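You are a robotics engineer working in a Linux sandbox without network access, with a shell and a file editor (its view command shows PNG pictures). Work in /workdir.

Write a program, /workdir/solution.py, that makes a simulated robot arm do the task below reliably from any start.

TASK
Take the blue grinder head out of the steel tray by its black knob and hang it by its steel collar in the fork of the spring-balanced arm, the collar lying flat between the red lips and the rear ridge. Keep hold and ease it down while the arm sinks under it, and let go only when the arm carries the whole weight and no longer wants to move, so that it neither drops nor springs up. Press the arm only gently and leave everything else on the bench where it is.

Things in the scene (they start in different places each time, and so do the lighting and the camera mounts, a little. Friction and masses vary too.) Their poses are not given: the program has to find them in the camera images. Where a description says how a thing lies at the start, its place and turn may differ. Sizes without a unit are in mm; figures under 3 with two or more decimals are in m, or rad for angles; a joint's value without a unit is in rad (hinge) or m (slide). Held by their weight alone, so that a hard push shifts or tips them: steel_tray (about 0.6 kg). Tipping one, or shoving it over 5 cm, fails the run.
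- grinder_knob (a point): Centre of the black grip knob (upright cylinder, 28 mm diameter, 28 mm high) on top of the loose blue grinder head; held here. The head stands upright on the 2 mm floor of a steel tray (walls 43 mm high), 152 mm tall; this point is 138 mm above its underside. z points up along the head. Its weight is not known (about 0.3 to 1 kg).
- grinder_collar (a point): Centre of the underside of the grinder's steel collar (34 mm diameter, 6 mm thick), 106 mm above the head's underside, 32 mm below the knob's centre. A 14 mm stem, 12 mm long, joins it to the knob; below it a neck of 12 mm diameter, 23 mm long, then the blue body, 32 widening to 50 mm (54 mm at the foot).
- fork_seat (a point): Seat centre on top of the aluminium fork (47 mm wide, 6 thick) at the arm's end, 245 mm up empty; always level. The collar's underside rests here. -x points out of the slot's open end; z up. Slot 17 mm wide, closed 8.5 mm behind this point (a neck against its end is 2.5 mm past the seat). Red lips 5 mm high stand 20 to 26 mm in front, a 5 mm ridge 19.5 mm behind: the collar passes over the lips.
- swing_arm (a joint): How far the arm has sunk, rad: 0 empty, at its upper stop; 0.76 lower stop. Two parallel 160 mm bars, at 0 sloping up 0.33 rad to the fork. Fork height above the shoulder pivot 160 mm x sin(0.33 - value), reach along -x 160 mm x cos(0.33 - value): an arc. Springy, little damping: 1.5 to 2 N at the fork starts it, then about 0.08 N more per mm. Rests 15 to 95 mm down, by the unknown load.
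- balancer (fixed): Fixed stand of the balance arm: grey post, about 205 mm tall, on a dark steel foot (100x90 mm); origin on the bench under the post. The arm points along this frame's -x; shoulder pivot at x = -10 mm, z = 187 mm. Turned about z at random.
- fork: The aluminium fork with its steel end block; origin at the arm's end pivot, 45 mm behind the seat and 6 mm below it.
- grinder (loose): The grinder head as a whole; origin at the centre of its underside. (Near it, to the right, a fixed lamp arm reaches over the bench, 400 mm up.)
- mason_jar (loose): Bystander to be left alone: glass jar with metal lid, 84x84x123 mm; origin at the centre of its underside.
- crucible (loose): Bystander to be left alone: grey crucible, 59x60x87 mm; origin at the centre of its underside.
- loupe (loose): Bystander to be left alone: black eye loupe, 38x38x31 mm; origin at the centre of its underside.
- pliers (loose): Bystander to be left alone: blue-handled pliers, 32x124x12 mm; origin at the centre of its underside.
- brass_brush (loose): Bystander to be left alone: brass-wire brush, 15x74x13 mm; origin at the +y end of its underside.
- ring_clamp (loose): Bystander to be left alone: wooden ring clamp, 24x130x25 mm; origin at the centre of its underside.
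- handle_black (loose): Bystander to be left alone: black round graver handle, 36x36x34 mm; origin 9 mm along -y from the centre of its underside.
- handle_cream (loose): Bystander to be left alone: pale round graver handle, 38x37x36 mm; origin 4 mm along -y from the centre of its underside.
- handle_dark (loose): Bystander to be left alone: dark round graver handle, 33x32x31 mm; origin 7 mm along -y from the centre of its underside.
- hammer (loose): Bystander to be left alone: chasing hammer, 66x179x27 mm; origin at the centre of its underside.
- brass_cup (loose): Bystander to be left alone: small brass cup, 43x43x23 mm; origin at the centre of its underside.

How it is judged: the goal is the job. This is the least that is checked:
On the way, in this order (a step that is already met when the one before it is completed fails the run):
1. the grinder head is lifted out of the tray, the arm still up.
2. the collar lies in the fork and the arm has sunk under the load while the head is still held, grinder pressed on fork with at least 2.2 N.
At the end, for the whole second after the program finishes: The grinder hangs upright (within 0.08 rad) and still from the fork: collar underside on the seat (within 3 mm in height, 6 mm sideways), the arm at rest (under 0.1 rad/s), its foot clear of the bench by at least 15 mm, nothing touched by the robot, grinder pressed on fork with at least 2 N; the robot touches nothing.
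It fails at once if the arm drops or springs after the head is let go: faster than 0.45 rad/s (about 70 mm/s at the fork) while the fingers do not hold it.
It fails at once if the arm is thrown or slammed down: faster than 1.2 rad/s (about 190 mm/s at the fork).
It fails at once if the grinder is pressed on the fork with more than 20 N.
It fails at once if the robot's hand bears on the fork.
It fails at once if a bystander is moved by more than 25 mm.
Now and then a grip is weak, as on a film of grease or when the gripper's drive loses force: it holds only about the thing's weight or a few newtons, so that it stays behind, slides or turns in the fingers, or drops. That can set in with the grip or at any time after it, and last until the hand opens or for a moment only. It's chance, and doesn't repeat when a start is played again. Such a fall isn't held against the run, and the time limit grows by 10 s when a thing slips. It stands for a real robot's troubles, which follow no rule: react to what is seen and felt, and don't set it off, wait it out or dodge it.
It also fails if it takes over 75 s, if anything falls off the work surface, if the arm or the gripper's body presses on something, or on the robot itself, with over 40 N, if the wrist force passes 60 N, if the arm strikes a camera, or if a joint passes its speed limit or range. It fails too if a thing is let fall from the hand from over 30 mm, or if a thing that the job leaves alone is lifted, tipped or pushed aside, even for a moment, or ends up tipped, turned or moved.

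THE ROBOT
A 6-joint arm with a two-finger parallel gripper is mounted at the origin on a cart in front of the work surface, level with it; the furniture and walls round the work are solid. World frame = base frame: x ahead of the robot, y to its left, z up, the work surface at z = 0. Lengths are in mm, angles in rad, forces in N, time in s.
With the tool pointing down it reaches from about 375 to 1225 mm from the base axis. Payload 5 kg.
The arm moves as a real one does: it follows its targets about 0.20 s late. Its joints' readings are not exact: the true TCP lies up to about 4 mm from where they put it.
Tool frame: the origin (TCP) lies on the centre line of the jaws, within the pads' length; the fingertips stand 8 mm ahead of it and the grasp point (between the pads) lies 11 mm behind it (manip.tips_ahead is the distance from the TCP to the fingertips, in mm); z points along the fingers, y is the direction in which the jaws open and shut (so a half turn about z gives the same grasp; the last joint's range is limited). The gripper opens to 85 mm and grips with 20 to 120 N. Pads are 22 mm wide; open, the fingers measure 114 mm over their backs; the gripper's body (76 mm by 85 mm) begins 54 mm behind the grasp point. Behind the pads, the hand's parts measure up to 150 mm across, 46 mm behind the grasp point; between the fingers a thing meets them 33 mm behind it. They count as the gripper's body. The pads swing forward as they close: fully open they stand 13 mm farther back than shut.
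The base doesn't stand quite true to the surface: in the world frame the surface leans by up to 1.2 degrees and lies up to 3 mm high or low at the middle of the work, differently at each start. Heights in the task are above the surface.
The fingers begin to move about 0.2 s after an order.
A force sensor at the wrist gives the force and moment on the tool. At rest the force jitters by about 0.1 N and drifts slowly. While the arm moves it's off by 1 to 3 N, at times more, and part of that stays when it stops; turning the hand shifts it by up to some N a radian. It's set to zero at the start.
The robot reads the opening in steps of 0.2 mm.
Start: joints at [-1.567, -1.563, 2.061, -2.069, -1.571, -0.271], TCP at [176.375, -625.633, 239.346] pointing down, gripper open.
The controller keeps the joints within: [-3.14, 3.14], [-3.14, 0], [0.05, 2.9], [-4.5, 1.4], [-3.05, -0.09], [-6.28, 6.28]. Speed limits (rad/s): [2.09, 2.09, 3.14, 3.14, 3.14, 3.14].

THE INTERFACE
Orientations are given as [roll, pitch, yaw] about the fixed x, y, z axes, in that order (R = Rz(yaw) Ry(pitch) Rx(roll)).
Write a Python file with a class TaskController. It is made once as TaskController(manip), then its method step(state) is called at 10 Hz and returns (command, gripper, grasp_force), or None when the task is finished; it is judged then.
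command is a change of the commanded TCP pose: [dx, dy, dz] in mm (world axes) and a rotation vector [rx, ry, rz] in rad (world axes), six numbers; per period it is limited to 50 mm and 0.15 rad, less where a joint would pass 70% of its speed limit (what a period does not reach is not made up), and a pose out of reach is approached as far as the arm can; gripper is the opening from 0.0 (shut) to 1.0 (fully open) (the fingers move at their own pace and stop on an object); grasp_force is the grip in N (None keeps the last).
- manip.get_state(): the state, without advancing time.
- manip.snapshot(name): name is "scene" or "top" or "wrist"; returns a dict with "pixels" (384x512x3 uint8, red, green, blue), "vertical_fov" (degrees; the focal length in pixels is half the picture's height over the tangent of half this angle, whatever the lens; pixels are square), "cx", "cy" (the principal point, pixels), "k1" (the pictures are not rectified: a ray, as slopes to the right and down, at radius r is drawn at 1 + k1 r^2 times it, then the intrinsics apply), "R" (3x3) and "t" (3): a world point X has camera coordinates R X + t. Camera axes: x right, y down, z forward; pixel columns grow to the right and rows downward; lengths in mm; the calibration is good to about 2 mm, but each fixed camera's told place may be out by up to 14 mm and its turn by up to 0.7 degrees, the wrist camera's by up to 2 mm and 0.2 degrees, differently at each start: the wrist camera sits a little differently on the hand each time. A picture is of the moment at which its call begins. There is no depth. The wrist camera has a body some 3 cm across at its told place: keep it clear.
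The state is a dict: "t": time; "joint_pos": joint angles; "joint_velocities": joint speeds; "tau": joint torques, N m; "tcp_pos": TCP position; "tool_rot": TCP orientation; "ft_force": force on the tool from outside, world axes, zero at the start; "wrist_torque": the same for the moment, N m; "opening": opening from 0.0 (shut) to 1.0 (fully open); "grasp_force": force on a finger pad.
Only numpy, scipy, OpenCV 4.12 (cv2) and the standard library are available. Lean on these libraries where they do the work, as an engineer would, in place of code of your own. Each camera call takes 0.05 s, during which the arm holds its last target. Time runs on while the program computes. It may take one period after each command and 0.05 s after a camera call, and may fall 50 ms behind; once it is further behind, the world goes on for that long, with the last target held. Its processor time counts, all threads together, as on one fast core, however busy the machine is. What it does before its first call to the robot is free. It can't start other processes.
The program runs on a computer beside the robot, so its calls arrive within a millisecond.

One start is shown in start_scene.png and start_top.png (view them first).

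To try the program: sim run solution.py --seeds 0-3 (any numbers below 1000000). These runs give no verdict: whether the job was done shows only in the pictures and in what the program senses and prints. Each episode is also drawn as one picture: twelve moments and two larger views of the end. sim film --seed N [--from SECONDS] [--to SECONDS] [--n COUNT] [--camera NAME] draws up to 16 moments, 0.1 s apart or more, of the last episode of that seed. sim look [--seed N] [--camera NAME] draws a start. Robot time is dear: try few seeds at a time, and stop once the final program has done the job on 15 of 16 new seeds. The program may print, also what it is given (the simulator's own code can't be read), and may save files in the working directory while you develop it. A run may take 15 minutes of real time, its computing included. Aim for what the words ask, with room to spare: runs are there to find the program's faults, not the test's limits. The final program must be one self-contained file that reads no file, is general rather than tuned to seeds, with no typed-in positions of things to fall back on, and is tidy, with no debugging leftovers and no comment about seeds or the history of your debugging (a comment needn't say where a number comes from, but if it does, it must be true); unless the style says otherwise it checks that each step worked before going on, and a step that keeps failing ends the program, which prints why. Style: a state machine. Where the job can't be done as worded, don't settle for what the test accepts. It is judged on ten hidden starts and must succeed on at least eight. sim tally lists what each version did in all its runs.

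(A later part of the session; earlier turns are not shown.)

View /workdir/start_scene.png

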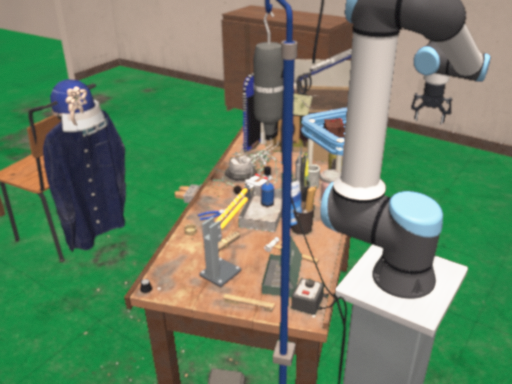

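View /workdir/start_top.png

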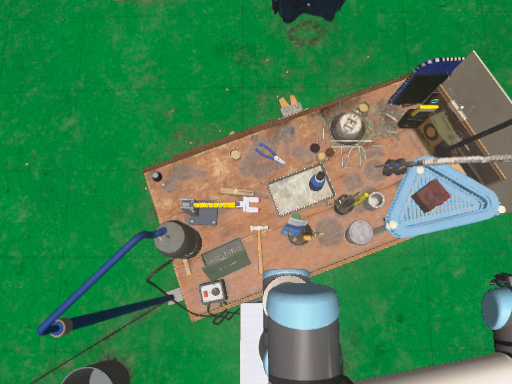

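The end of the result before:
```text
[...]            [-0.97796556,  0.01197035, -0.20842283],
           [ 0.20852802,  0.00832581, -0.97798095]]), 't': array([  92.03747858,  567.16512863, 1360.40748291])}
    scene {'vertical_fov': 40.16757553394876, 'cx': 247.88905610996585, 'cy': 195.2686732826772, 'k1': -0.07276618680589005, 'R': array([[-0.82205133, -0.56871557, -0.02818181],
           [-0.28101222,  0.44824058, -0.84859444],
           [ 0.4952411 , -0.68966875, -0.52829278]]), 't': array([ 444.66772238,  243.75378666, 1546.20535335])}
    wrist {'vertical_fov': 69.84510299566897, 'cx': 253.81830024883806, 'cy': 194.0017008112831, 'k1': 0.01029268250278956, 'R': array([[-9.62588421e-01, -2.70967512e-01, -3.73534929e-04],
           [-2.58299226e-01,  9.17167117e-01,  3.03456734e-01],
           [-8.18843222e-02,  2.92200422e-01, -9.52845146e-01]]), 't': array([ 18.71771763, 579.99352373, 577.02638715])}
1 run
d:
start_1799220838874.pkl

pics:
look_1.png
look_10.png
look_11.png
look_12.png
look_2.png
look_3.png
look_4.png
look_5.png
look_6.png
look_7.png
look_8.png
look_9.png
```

```bash
cd /workdir; cat > geo.py <<'E'
import numpy as np,cv2,pickle,glob
from scipy.spatial.transform import Rotation as Rot
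def foc(c): return 192/np.tan(np.radians(c['vertical_fov'])/2)
def proj(c,X):
    P=np.atleast_2d(X)@c['R'].T+c['t']; s=P[:,:2]/P[:,2:]; s=s*(1+c['k1']*(s**2).sum(1,keepdims=True))
    return s*foc(c)+[c['cx'],c['cy']]
def ray(c,uv):
    d=(np.atleast_2d(uv)-np.array([c['cx'],c['cy']]))/foc(c); s=d.copy()
    for _ in range(8): s=d/(1+c['k1']*(s**2).sum(1,keepdims=True))
    return np.c_[s,np.ones(len(s))]@c['R']
def cen(c): return -c['R'].T@c['t']
def onz(c,uv,z):
    r=ray(c,uv);o=cen(c);return o+r*((z-o[2])/r[:,2:])
def tri(cs,uvs):
    A=np.zeros((3,3));b=np.zeros(3)
    for c,uv in zip(cs,uvs):
        r=ray(c,uv)[0];r/=np.linalg.norm(r);M=np.eye(3)-np.outer(r,r);A+=M;b+=M@cen(c)
    X=np.linalg.solve(A,b);return X,[np.linalg.norm(proj(c,X)[0]-uv) for c,uv in zip(cs,uvs)]
E
cat > a.py <<'E'
from geo import *
np.set_printoptions(precision=1,suppress=True)
d=pickle.load(open(glob.glob('d/start*')[0],'rb'))
for n in('top','scene','wrist'):print(n,cen(d[n]))
st=d['st'];Rt=Rot.from_euler('xyz',st['tool_rot']).as_matrix()
print('cam in tool',Rt.T@(cen(d['wrist'])-st['tcp_pos']));print(np.round(Rt.T@d['wrist']['R'].T*100))
T,S=d['top'],d['scene']
def t(n,a,b): print(n,tri([T,S],[np.array(a)/2,np.array(b)/2]))
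t('motor top',(345,480),(527,88)); t('pole top',(108,675),(568,75));t('knob',(593,392),(525,372));t('lip',(560,390),(512,336))
t('rack corner',(848,353),(607,238));t('lamp',(790,345),(598,170)); t('post',(418,355),(388,408)); t('pole clamp',(345,605),(563,712))
t('cup blue',(597,445),(585,370));t('crucible',(760,402),(612,335))
print(onz(T,np.array([[283,345],[380,660],[830,160],[545,378],[645,340],[672,402],[560,443]])/2,0))
for n in('top','scene'): cv2.imwrite(n+'.png',cv2.resize(d[n]['pixels'][:,:,::-1],None,fx=4,fy=4,interpolation=cv2.INTER_CUBIC))
E
python3 a.py
```

View /workdir/top.png

View /workdir/scene.png

```text
top [ 271.9   73.9 1449.6]
scene [-331.7 1210.  1036.2]
wrist [ 215.1 -695.5  373.8]
cam in tool [  77.8  -18.3 -134.5]
[[ -0. -95. -30.]
 [100.  -0.  -0.]
 [  0. -30.  95.]]
motor top (array([327.6, 234.9, 706.5]), [np.float64(7.29670801966584), np.float64(5.984447523544799)])
pole top (array([168.1, 405.7, 781.5]), [np.float64(7.034564978365228), np.float64(6.253733849800773)])
knob (array([522.7, -44.4, 129.5]), [np.float64(3.8079061082090497), np.float64(3.7740148780979377)])
lip (array([506.3,  15.1, 231.7]), [np.float64(4.068693762247675), np.float64(3.955537794357378)])
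rack corner (array([ 575.8, -438.3,  211.9]), [np.float64(0.009742183031393955), np.float64(0.00793463513719191)])
lamp (array([ 528.1, -286.3,  407.1]), [np.float64(4.909045552485738), np.float64(3.8146479037311396)])
post (array([575.4, 240.8, 196.2]), [np.float64(3.3347050900609743), np.float64(3.595580403350428)])
pole clamp (array([170.7, 402.2, -58.1]), [np.float64(3.3188423425914384), np.float64(4.519790465841366)])
cup blue (array([420.4, -49.4, 164. ]), [np.float64(6.960767738106243), np.float64(6.85613523323532)])
crucible (array([ 517. , -341.3,   61.5]), [np.float64(2.904824886944003), np.float64(2.6424157241739525)])
[[ 656.4  527.7    0. ]
 [  92.1  331.4    0. ]
 [1018.7 -529.3    0. ]
 [ 587.1   38.4    0. ]
 [ 657.2 -149.     0. ]
 [ 539.2 -193.5    0. ]
 [ 466.1   13.2    0. ]]
```

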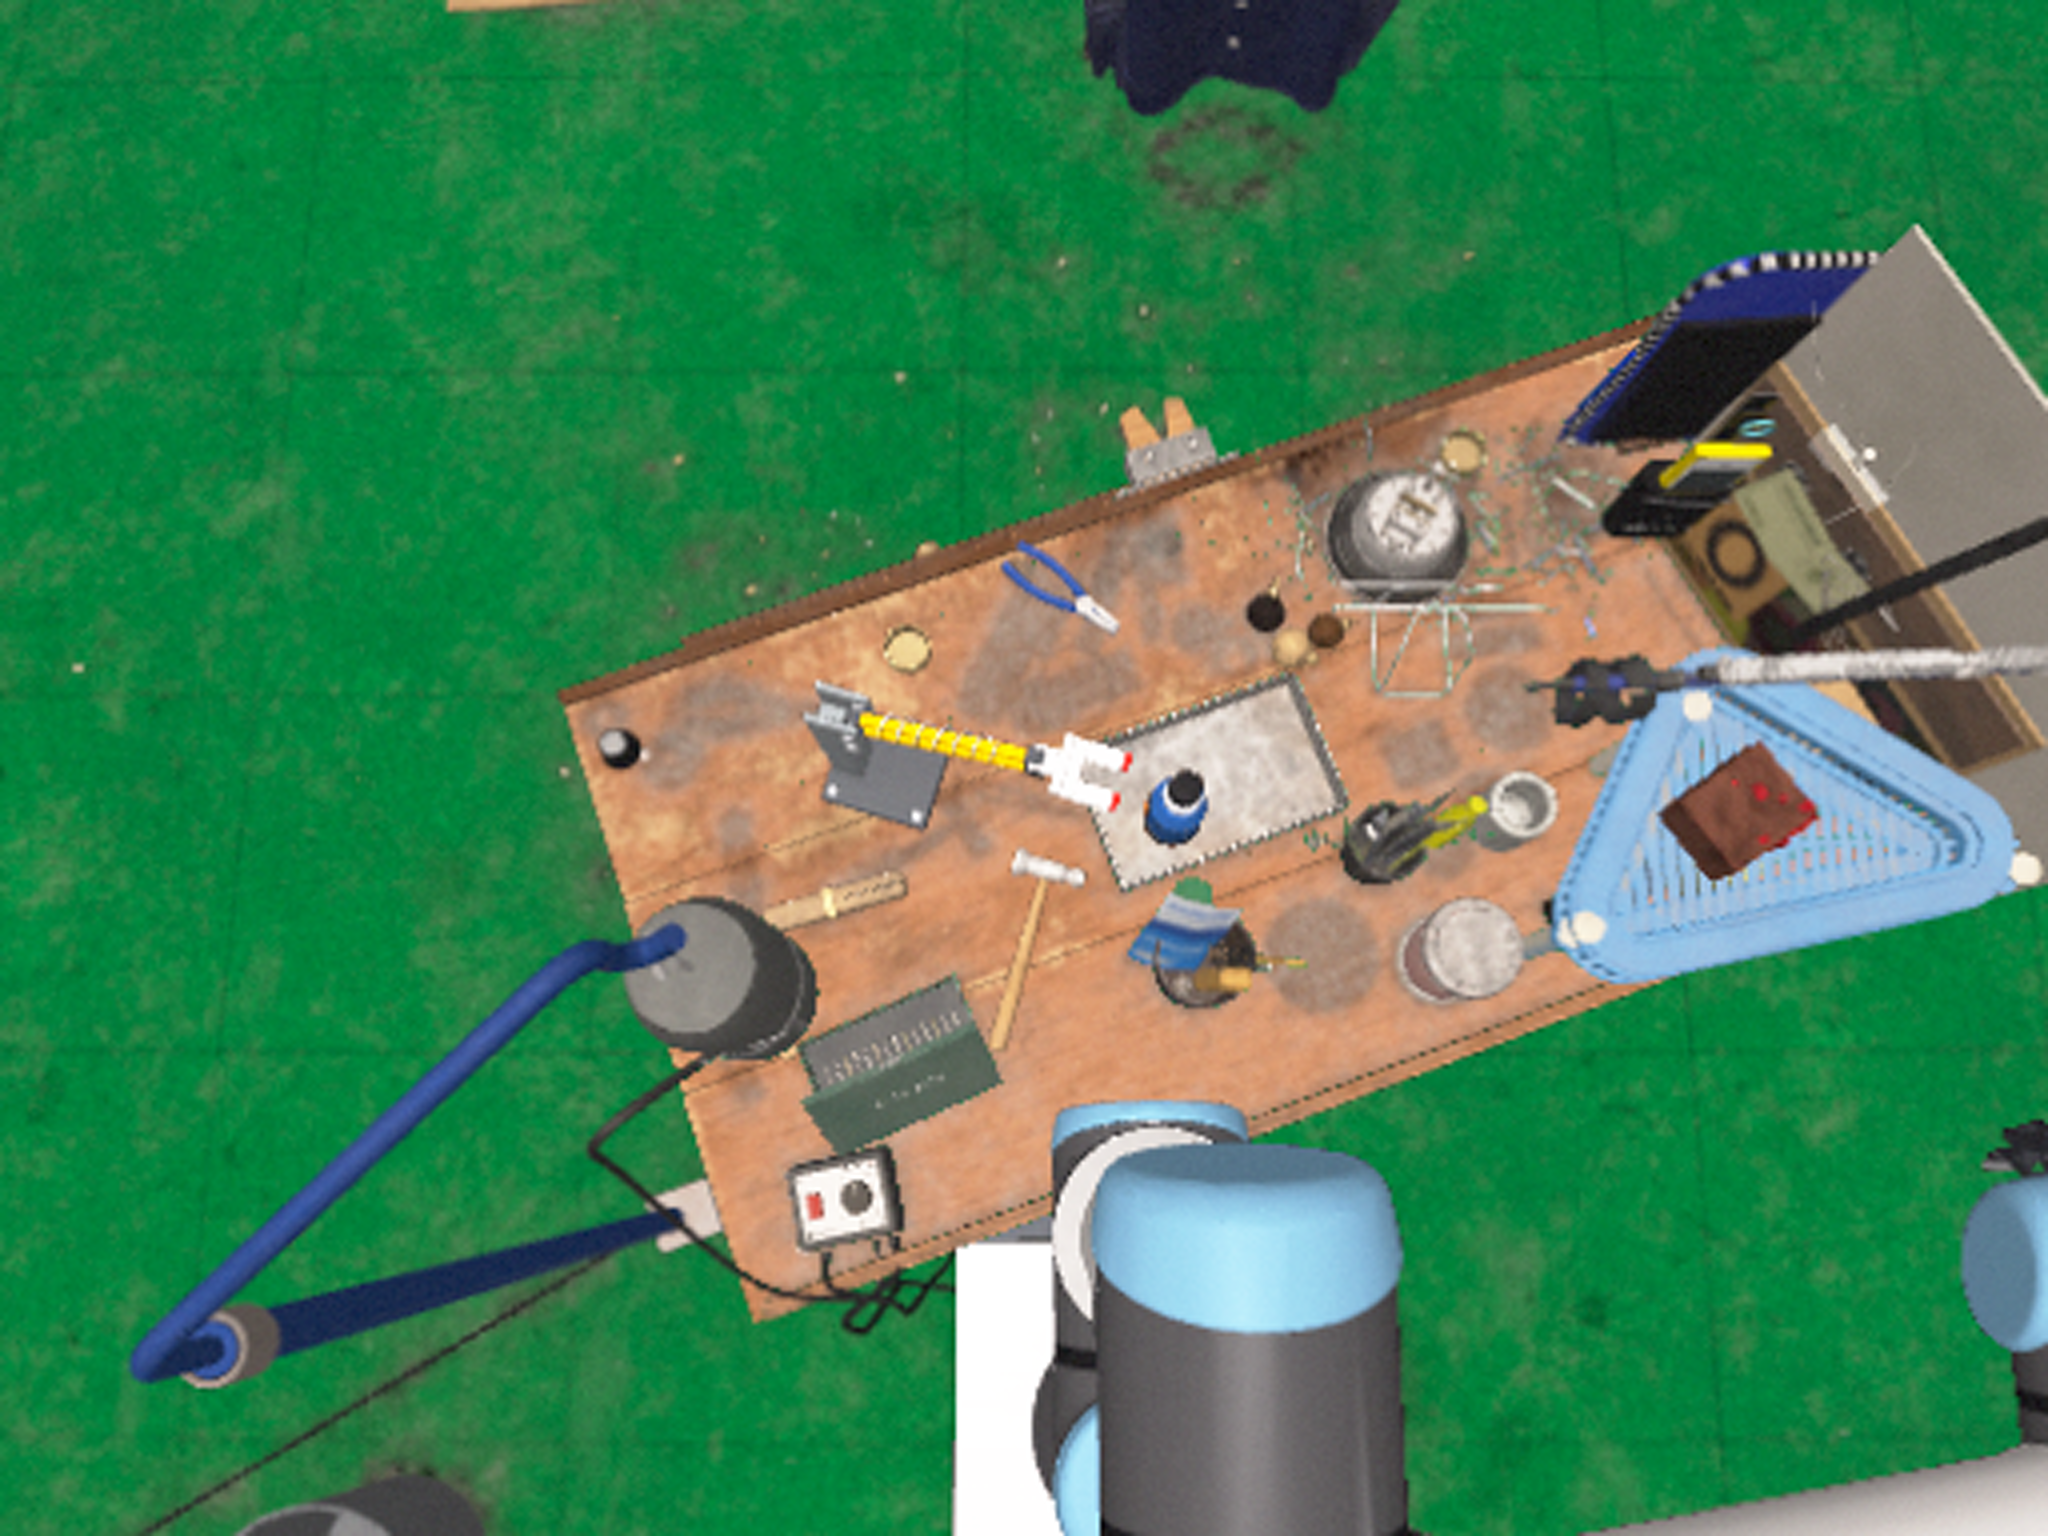

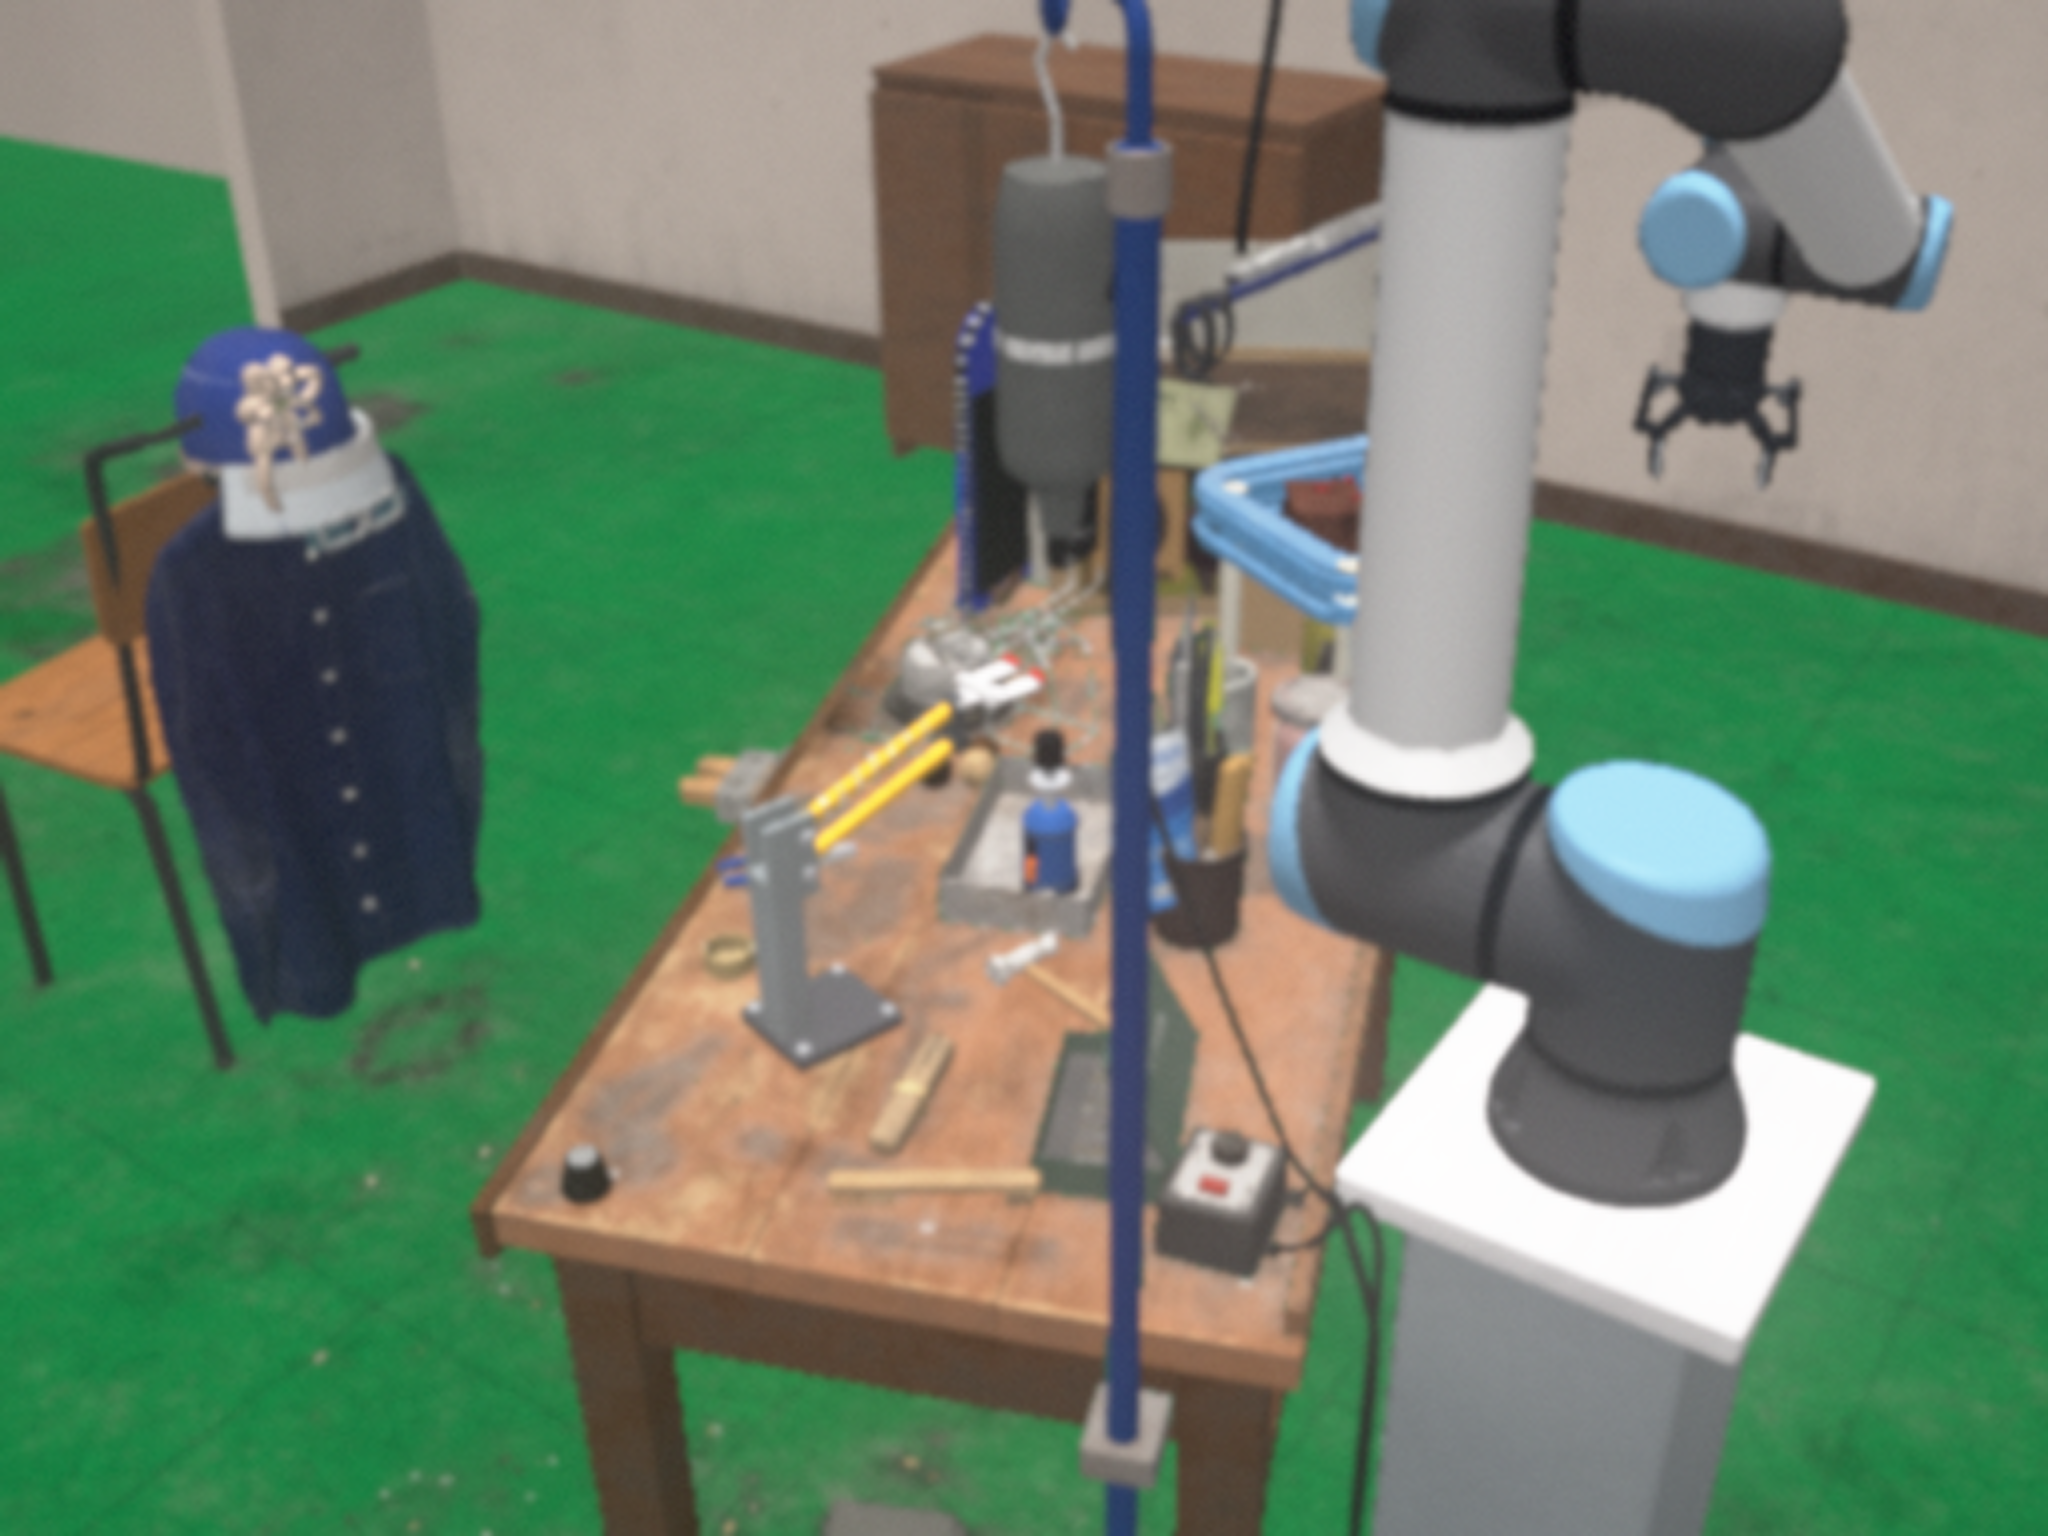

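```bash
cd /workdir; mkdir -p looks; for s in $(seq 4 27); do f=$(sim look --seed $s --camera top | awk '{print $2}'); cp $f looks/top_$s.png; done
python3 - <<'E'
import cv2,numpy as np
ims=[]
for s in range(4,28):
    i=cv2.imread(f'/workdir/looks/top_{s}.png')[120:260,140:400].copy(); i=cv2.resize(i,None,fx=2,fy=2,interpolation=cv2.INTER_CUBIC); cv2.putText(i,str(s),(5,20),0,.7,(255,255,255),2); ims.append(i)
cv2.imwrite('/workdir/m1.png',np.vstack([np.hstack(ims[i:i+4]) for i in range(0,24,4)]))
E
cat > kin.py <<'E'
import numpy as np
D=[180.7,0,0,174.15,119.85,116.55];A=[0,-612.7,-571.55,0,0,0];AL=[np.pi/2,0,0,np.pi/2,-np.pi/2,0]
def fk(q):
    T=np.diag([-1.,-1,1,1]);o=[T]
    for t,d,a,al in zip(q,D,A,AL):
        c,s,ca,sa=np.cos(t),np.sin(t),np.cos(al),np.sin(al)
        T=T@np.array([[c,-s*ca,s*sa,a*c],[s,c*ca,-c*sa,a*s],[0,sa,ca,d],[0,0,0,1]]);o.append(T)
    return o
if __name__=='__main__':
    np.set_printoptions(precision=2,suppress=True)
    for T in fk([-1.567, -1.5633, 2.0612, -2.0688, -1.5708, -0.271]):print(T[:3,3])
    print(T)
E
python3 kin.py
cat > a.py <<'E'
from geo import *
np.set_printoptions(precision=1,suppress=True)
d=pickle.load(open(glob.glob('d/start*')[0],'rb'))
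T,S=d['top'],d['scene']
def t(n,a,b): print(n,tri([T,S],[np.array(a)/4,np.array(b)/4]))
t('motor top',(690,965),(1060,172));t('knob top',(1188,788),(1048,738));t('lip1',(1128,762),(1010,662));t('lip2',(1115,800),(1036,678))
t('lamp bar end',(1715,665),(1232,277));t('lamp blue end',(1575,685),(1185,312));t('note',(1530,687),(1165,382));t('note',(1530,687),(1250,385));t('cable',(1775,640),(1243,250));t('cable',(1775,640),(1243,450));
t('yellow tool',(1478,805),(1210,625));t('bluecard',(1200,905),(1165,735));t('wood handle',(1240,980),(1238,760));t('rack',(1697,707),(1235,488));t('rack2',(1587,928),(1345,600));t('motor bot',(770,1000),(1070,560));t('motor band',(755,990),(1055,345))
E
python3 a.py
```

View /workdir/m1.png

```text
[0. 0. 0.]
[  0.    0.  180.7]
[  0.02  -4.59 793.38]
[   1.92 -506.75  520.42]
[ 176.07 -506.08  520.42]
[ 176.53 -625.93  520.43]
[ 176.53 -625.95  403.88]
[[  -0.96   -0.27   -0.    176.53]
 [  -0.27    0.96   -0.   -625.95]
 [   0.     -0.     -1.    403.88]
 [   0.      0.      0.      1.  ]]
motor top (array([324.7, 234. , 709. ]), [np.float64(7.5816285002088755), np.float64(6.203202912362982)])
knob top (array([520.7, -44. , 135.7]), [np.float64(2.914249070898435), np.float64(2.881244267990505)])
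lip1 (array([521.5,   9.5, 233.4]), [np.float64(3.528910771144141), np.float64(3.413570605847214)])
lip2 (array([491.1,  19.7, 232.6]), [np.float64(3.8658946944145303), np.float64(3.7704326371731978)])
lamp bar end (array([ 536.8, -365.1,  438.3]), [np.float64(4.680196077893901), np.float64(3.450775933647359)])
lamp blue end (array([ 527.1, -271.9,  436.2]), [np.float64(3.692145943718274), np.float64(2.8316584304628845)])
note (array([ 541.1, -261.9,  374.4]), [np.float64(3.888794146450415), np.float64(3.111118148827783)])
note (array([ 506.1, -274.1,  380. ]), [np.float64(17.23626503887334), np.float64(13.767152640792322)])
cable (array([ 548.1, -401.3,  450.9]), [np.float64(5.400557355819252), np.float64(3.8933877498936686)])
cable (array([ 613.2, -521. ,  202.3]), [np.float64(6.617550375120578), np.float64(5.278261863485474)])
yellow tool (array([ 502. , -283.3,  140.1]), [np.float64(3.1539812798097686), np.float64(2.8338166924048034)])
bluecard (array([415.4, -49.6, 168.8]), [np.float64(4.2880129581952175), np.float64(4.211268504924289)])
wood handle (array([360.4, -80.3, 146.3]), [np.float64(3.135605467446406), np.float64(3.0807620445850596)])
rack (array([ 569.8, -449.7,  196.9]), [np.float64(3.112117050871159), np.float64(2.549084813020071)])
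rack2 (array([ 400. , -357.5,  160. ]), [np.float64(2.1972217718620373), np.float64(1.9030939110935037)])
motor bot (array([321.5, 237.8, 469.8]), [np.float64(6.880077123758672), np.float64(6.739897124544821)])
motor band (array([326.4, 227. , 602.9]), [np.float64(3.428602055080679), np.float64(3.047699887814706)])
```

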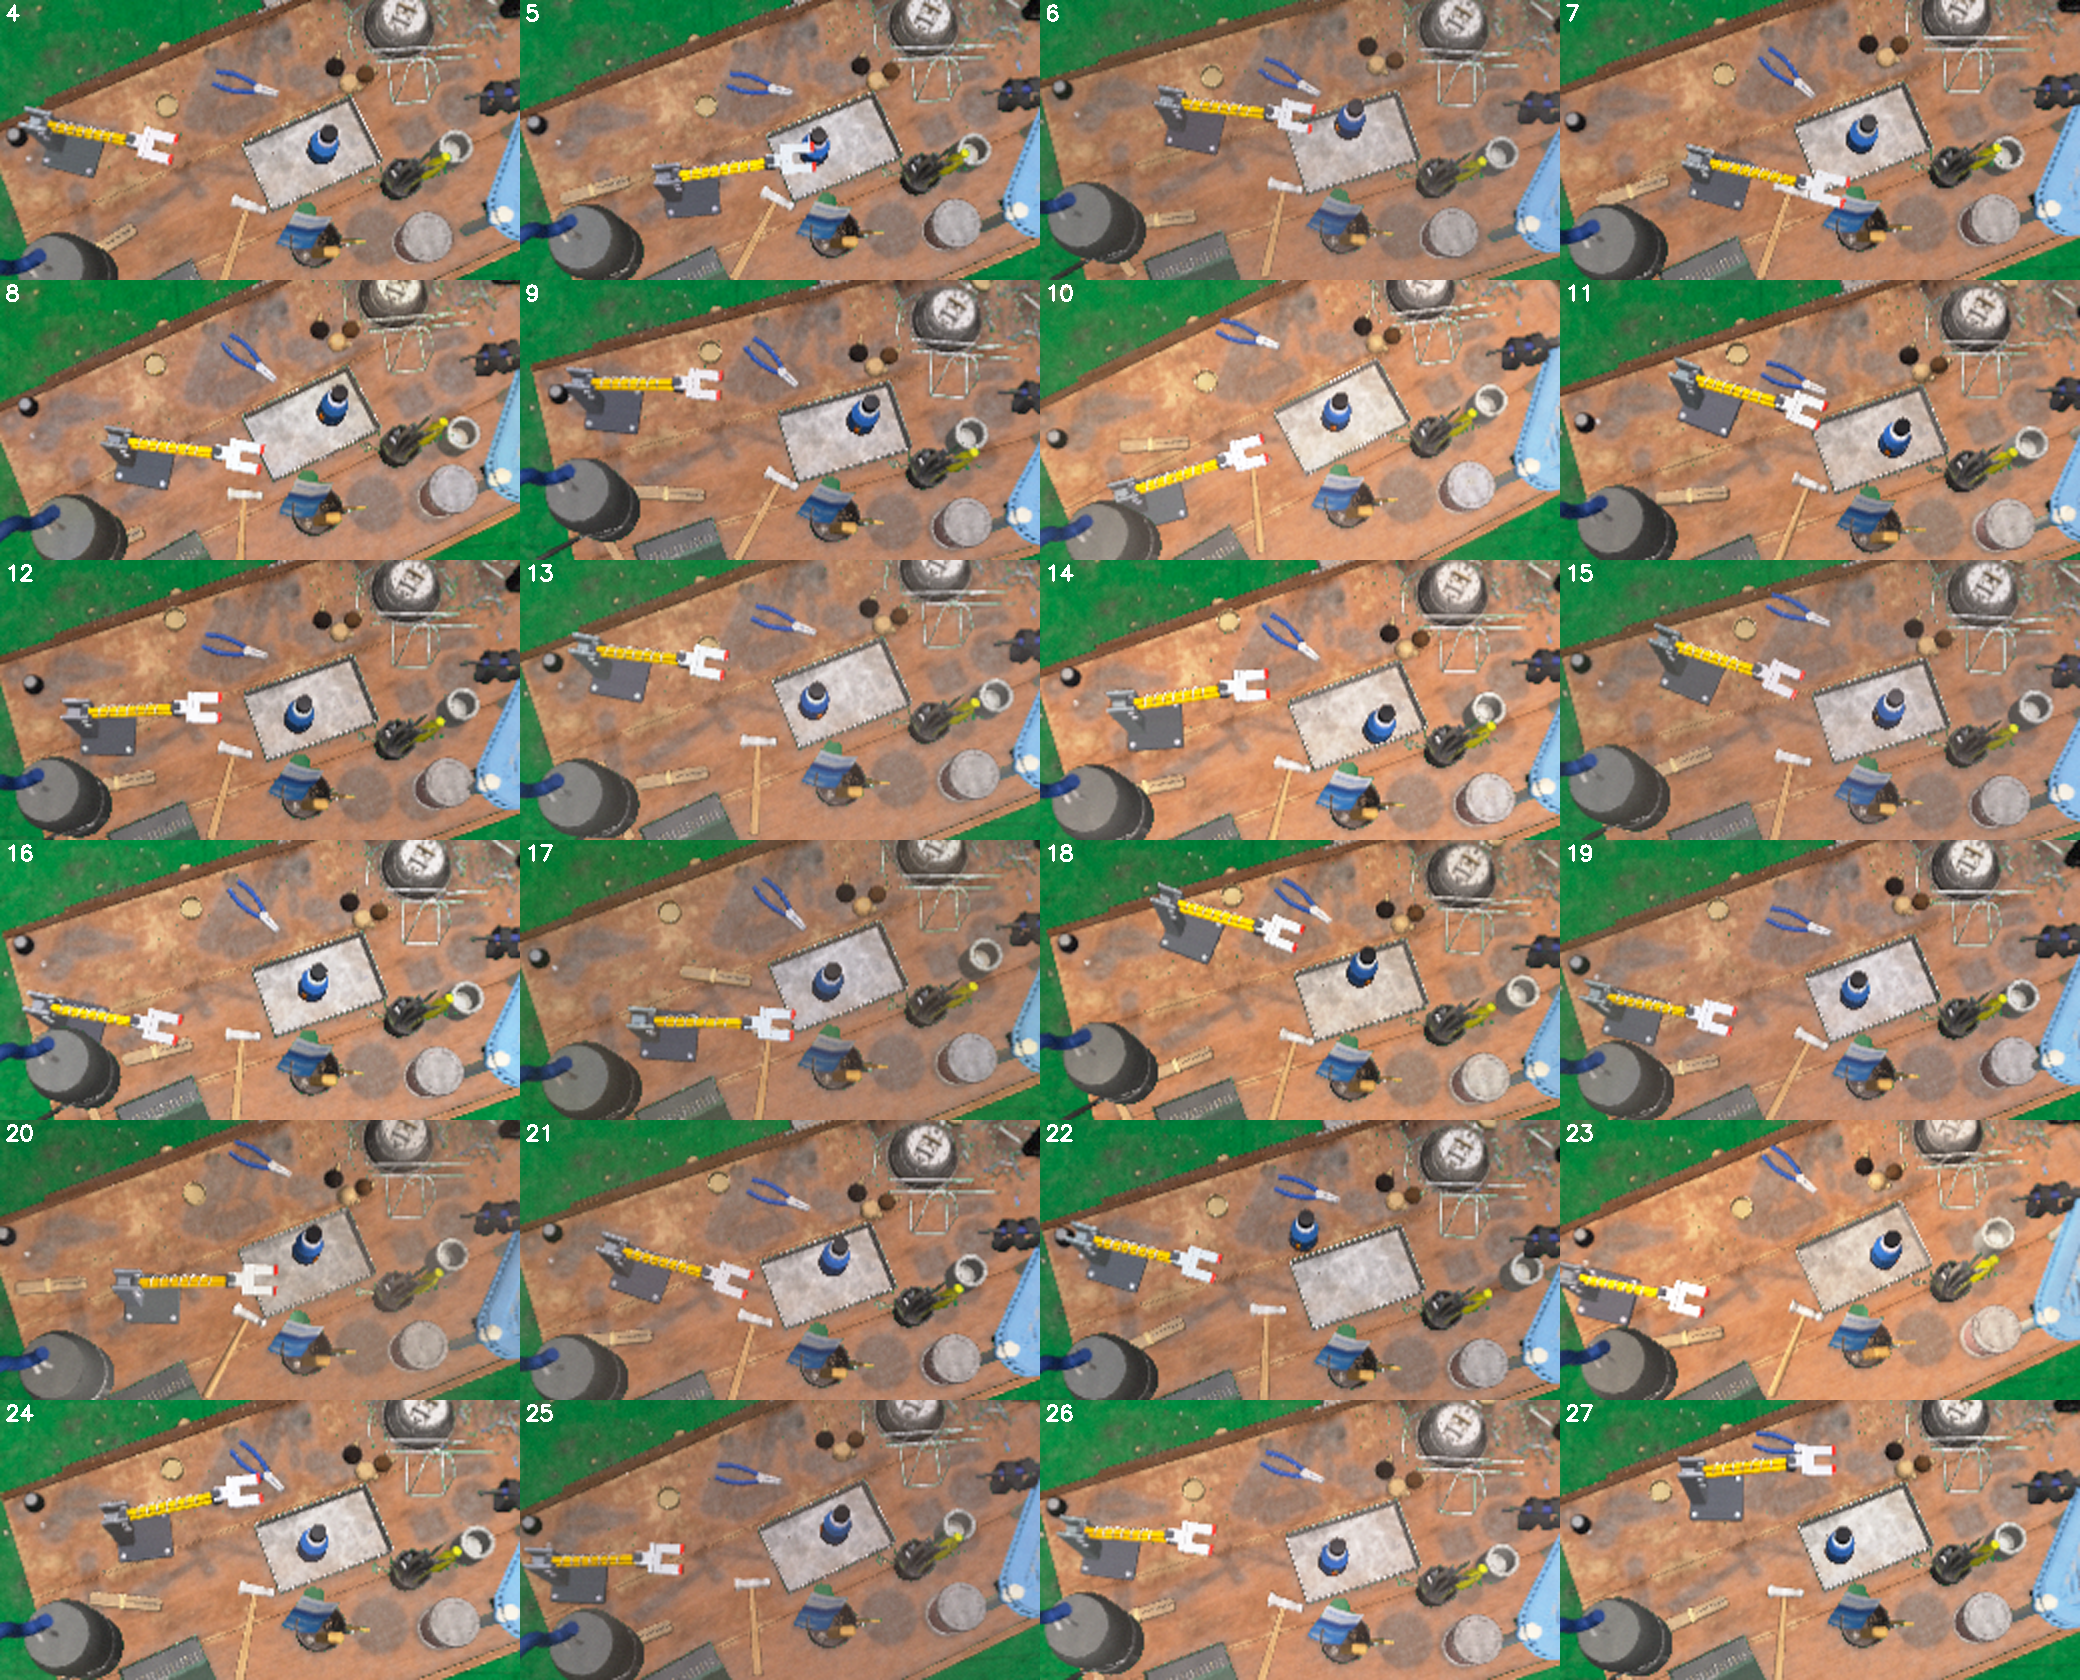

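```bash
cd /workdir; for s in $(seq 28 59); do f=$(sim look --seed $s --camera top | awk '{print $2}'); cp $f looks/top_$s.png; done; cp pics/look_1.png looks/top_0.png; cp pics/look_4.png looks/top_1.png; cp pics/look_7.png looks/top_2.png; cp pics/look_10.png looks/top_3.png
python3 - <<'E'
import cv2,numpy as np
ims=[]
for s in range(28,60):
    i=cv2.imread(f'/workdir/looks/top_{s}.png')[120:260,140:400].copy(); i=cv2.resize(i,None,fx=1.9,fy=1.6,interpolation=cv2.INTER_CUBIC); cv2.putText(i,str(s),(5,20),0,.7,(255,255,255),2); ims.append(i)
cv2.imwrite('/workdir/m1.png',np.vstack([np.hstack(ims[i:i+4]) for i in range(0,32,4)]))
i=cv2.imread('/workdir/looks/top_0.png');h=cv2.cvtColor(i,cv2.COLOR_BGR2HSV)
np.set_printoptions(linewidth=250)
for k in range(3): print(h[186:212:2,276:304,k])
for k in range(3): print(h[180:192,232:250,k])
E
```

View /workdir/m1.png

```text
[[  9   3  12  11  11   9  11  12  10  11  11  12  13  11  18  14  13  14  13  12   9  14  14  17  16  15  15  17]
 [  0   0   0   0  10   2   1  10  10  12  14  11  13  14  15  12  13  13  15  19  13  11  14  10  14  13  18  12]
 [  0   0   0   0   7   1   1  11  17  11  14  13  15  13   9  11  11  14  14  13  14  13  11  11  15  15  14  14]
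 [ 12  12  11   9   2   1  10  13  12  11  14  12  15  16  13  13  13  14  12  12  11   9  13  13  16  18  12  12]
 [ 14  12  13  11  14  14  12  15  13  13  12  10  12  14  15 134 114  10  20 165 150 170  30   0  10  12  14  15]
 [ 14  10  14  14  14  12  14  14  13  12  14  16  14 113 108 109 113 168 165   0 165 150 168 143 168  13  14  14]
 [  0  15   1   2  12  12  13  14  12  13  13  12 109 108 109 150   0   0  10 162 162 160 165 158 109  14  14  14]
 [  0   4   1   2  13  16  14  12  14  11  11 114 108 108 108 140 158  30   0   0 158  90 140 160 110 110  12  13]
 [ 11   3   0  12  13  13  14  12  15  12  12 110 107 108 108 108 110 160 150 150 173 168 109 111 108 111  13  13]
 [ 13  15  16  16  15  15  15  17  14  14 145 108 107 108 108 108 108 108 108 109 109 107 108 107 109  12  11  12]
 [ 15  16  17  15  15  16  17  16  17  16  10 110 108 108 108 108 108 108 107 108 108 107 109 109  14  13  14  13]
 [ 13  13  14  15  13  16  17  14  16  18  12   9 108 108 109 108 107 108 108 107 108 108 112  14  14  12  12  13]
 [ 13  14  12  13  16  15  12  16  15  16  17  14  13  10 110 109 109 109 110 110   6  15  11  12  12  13  12  12]]
[[ 17  22  26  25  28  23  24  24  27  29  27  27  26  19  17  14  15  14  15  14  14  17  23  23  19  18  18  20]
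 [  1   0   1   1   3 114 154  29  25  23  26  23  18  17  20  19  18  16  16  18  20  22  24  26  24  22  19  14]
 [  1   1   1   1   9 185 205  29  21  23  23  22  21  22  21  24  27  22  22  21  22  22  23  24  18  18  21  14]
 [ 30  21   8  15 106 185  26  21  23  25  26  21  18  19  24  25  27  26  26  44  30  30  20  22  25  17  17  16]
 [ 28  28  26  26  26  27  27  26  27  29  28  28  24  24  18  16  54  23  13  19  28  15  17  26  40  14  16  15]
 [ 29  28  25  26  32  31  30  31  30  32  33  30  31  97 176  45  15  21  17  23  19   9  22  20  23  15  14  19]
 [  1   2 103 146  37  30  28  33  36  36  35  48 159 182  94   1  14  10  12  21  21  14  19  19  92  14  17  23]
 [  1   7 185 210  39  36  32  31  32  40 117  80 180 180 180   3   4   6   0   0  24  26  10   8  76  98  23  21]
 [  8 118 123  34  31  36  34  36  36  39 176  93 183 179 183 172  50   3   3   2   4   5  44 104 180 113  29  27]
 [ 26  22  25  31  34  35  35  25  28  32  34 182 180 182 182 180 184 182 170 146 150 173 178 188 151  31  29  27]
 [ 27  29  28  37  38  34  33  29  28  33  21 111 168 157 155 176 179 181 183 181 181 182 145 139  34  34  37  36]
 [ 38  41  42  36  34  34  38  39  29  26  41  54  81 171 170 171 178 167 169 177 139 166 109  32  38  38  43  45]
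 [ 31  41  45  42  40  39  38  40  35  27  34  33  31  39  79  53 130  94  99  97  31  41  40  44  47  44  46  46]]
[[238 115 146 145 174 174 169 188 201 195 181 192 205 220 229 237 239 238 233 235 233 226 221 224 226 229 229 225]
 [255 254 255 254 253 248 252 199 211 222 215 210 224 226 225 227 224 229 229 228 225 219 213 210 222 223 228 230]
 [255 255 255 255 254 254 244 213 222 223 221 222 223 219 205 213 211 217 223 222 222 220 214 220 226 229 229 237]
 [190 221 245 223 212 232 223 223 220 208 203 220 228 227 219 217 219 220 198 151 137 143 224 220 223 229 231 234]
 [194 208 209 209 220 219 215 215 215 204 198 204 213 221 226 172 162 131  61  55  54  51  44  60 148 230 234 234]
 [192 201 213 216 210 203 202 200 202 199 196 201 212 216 184 223  70  62  61  55  54  55  58  52  56 233 233 229]
 [255 254 250 251 209 210 218 210 201 211 203 138 180 184 204 242  56  50  64  62  61  55  53  54 136 233 230 224]
 [255 254 254 245 217 211 209 216 209 205 200  96 181 186 205 226 230  84  28  36  42  40  77 184 187 146 220 222]
 [248 226 241 219 221 210 209 205 215 217 168  93 187 185 189 211 221 233 236 229 230 236 230 170 154 135 211 214]
 [224 228 226 222 222 223 223 231 231 228  83 116 139 182 184 186 193 196 202 203 201 174 168 155 147 205 214 215]
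 [225 225 228 221 222 226 231 230 230 226  72 113 114  99 140 180 178 175 176 173 168 170 146 110 219 220 215 213]
 [154 217 221 222 227 228 223 222 227 228 212  89  97 109 111 109 109 116 104 117 108  97  75 184 220 219 218 215]
 [225 222 220 223 227 224 221 223 226 230 225 222 200  78  68  82  86  81  77  63  82 195 215 209 217 219 220 217]]
[[ 12  12  11  11  11  15  12  11  11  12  11  11  11  11  11  11  12  12]
 [ 15  10  11  12  10  24  12  11  11  11  11  12  11  11  12  11  11  12]
 [ 28  27  21   7  16  21  11  11  12  12  11  11  11  11  11  11  12  11]
 [ 28  28  25  22  27  28  27  16  21  16   9  11  11  12  10  11  11  12]
 [ 26  28  24  28  28  29  27  23  27  27  26  28  20  20  15   8  11  12]
 [ 26  23  21  24  26  28  24  23  29  29  28  28  25  27  28  27  23  21]
 [ 27  22  24  28  26  27  21  23  25  26  28  26  28  28  29  29  25  22]
 [ 19  21  22  25  26  28  22  28  28  26  24  20  24  26  28  29  25  28]
 [ 13  14  14  15  20  22  21  24  26  28  25  22  28  26  27  24  20  25]
 [132 120 108 113  18  13  13  15  19  20  21  21  26  26  28  24  24  28]
 [140 125 130 114  11  11  11  13  12  12  13  15  16  19  22  21  23  26]
 [135 120 120 126  11  11  12  12  11  12  12  12  13  12  13  13  16  19]]
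[[ 96 126 135 133 129 120 124 117 109 100 108 111 102  98  88  90 100 101]
 [121  69 133 136  80  55 130 125 119 113 117 114 105 107 106 103 105 108]
 [255 201 173  20  92  95  92 133 127  79 101 113 113 113 110 114 110 110]
 [255 255  37 113 255 232 206 126 126 101  39 114 119 100  95 113 113 116]
 [255 203 102 255 255 255 255  69 205 255 193 221  94 113 121  12 109 120]
 [255  65 181 255 255 255  88 147 255 255 255 223 108 216 255 120 196 149]
 [255 115 229 255 255 255  61 255 255 255 255  59 189 255 255 255 153 169]
 [159 169 217 255 255 255 135 255 255 255 229  69 255 255 255 255  62 248]
 [ 14  23  53  90 157 218 187 255 255 255 217 151 255 255 255 210  90 255]
 [ 10  12  10   8  13 125 126 136 178 196 214 199 255 255 255 160 224 255]
 [  6  12  12  10  29 112 119 117 122 128 128 141 149 177 210 182 255 255]
 [  8   4  10  11  84 113 121 120 119 117 119 126 124 126 135 136 142 171]]
[[221 210 199 198 201 178 201 205 204 199 200 196 190 182 180 181 178 182]
 [203 180 198 200 206 148 204 212 202 206 207 202 196 191 187 193 195 192]
 [254 254 235 226 152 164 188 202 203 201 191 205 201 199 202 205 208 208]
 [255 255 254 245 253 254 254 214 232 167 157 202 202 158 209 207 210 211]
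 [252 255 248 255 255 255 253 243 254 254 254 254 234 191 189 236 204 202]
 [252 248 201 243 251 255 247 247 255 255 255 254 251 254 254 254 248 240]
 [254 236 244 254 252 254 225 238 248 252 255 253 255 255 255 255 251 237]
 [217 172 221 249 251 255 232 254 254 251 242 219 243 251 255 255 252 255]
 [126 124 144 167 182 232 190 243 252 254 248 228 254 251 254 242 212 248]
 [131 130 126 129  99 155 182 204 203 228 206 219 249 252 255 241 243 254]
 [125 126 128 128  97 180 188 202 188 182 177 199 215 222 236 205 233 253]
 [124 123 125 114 118 197 198 204 197 189 193 199 199 198 191 193 210 221]]
```

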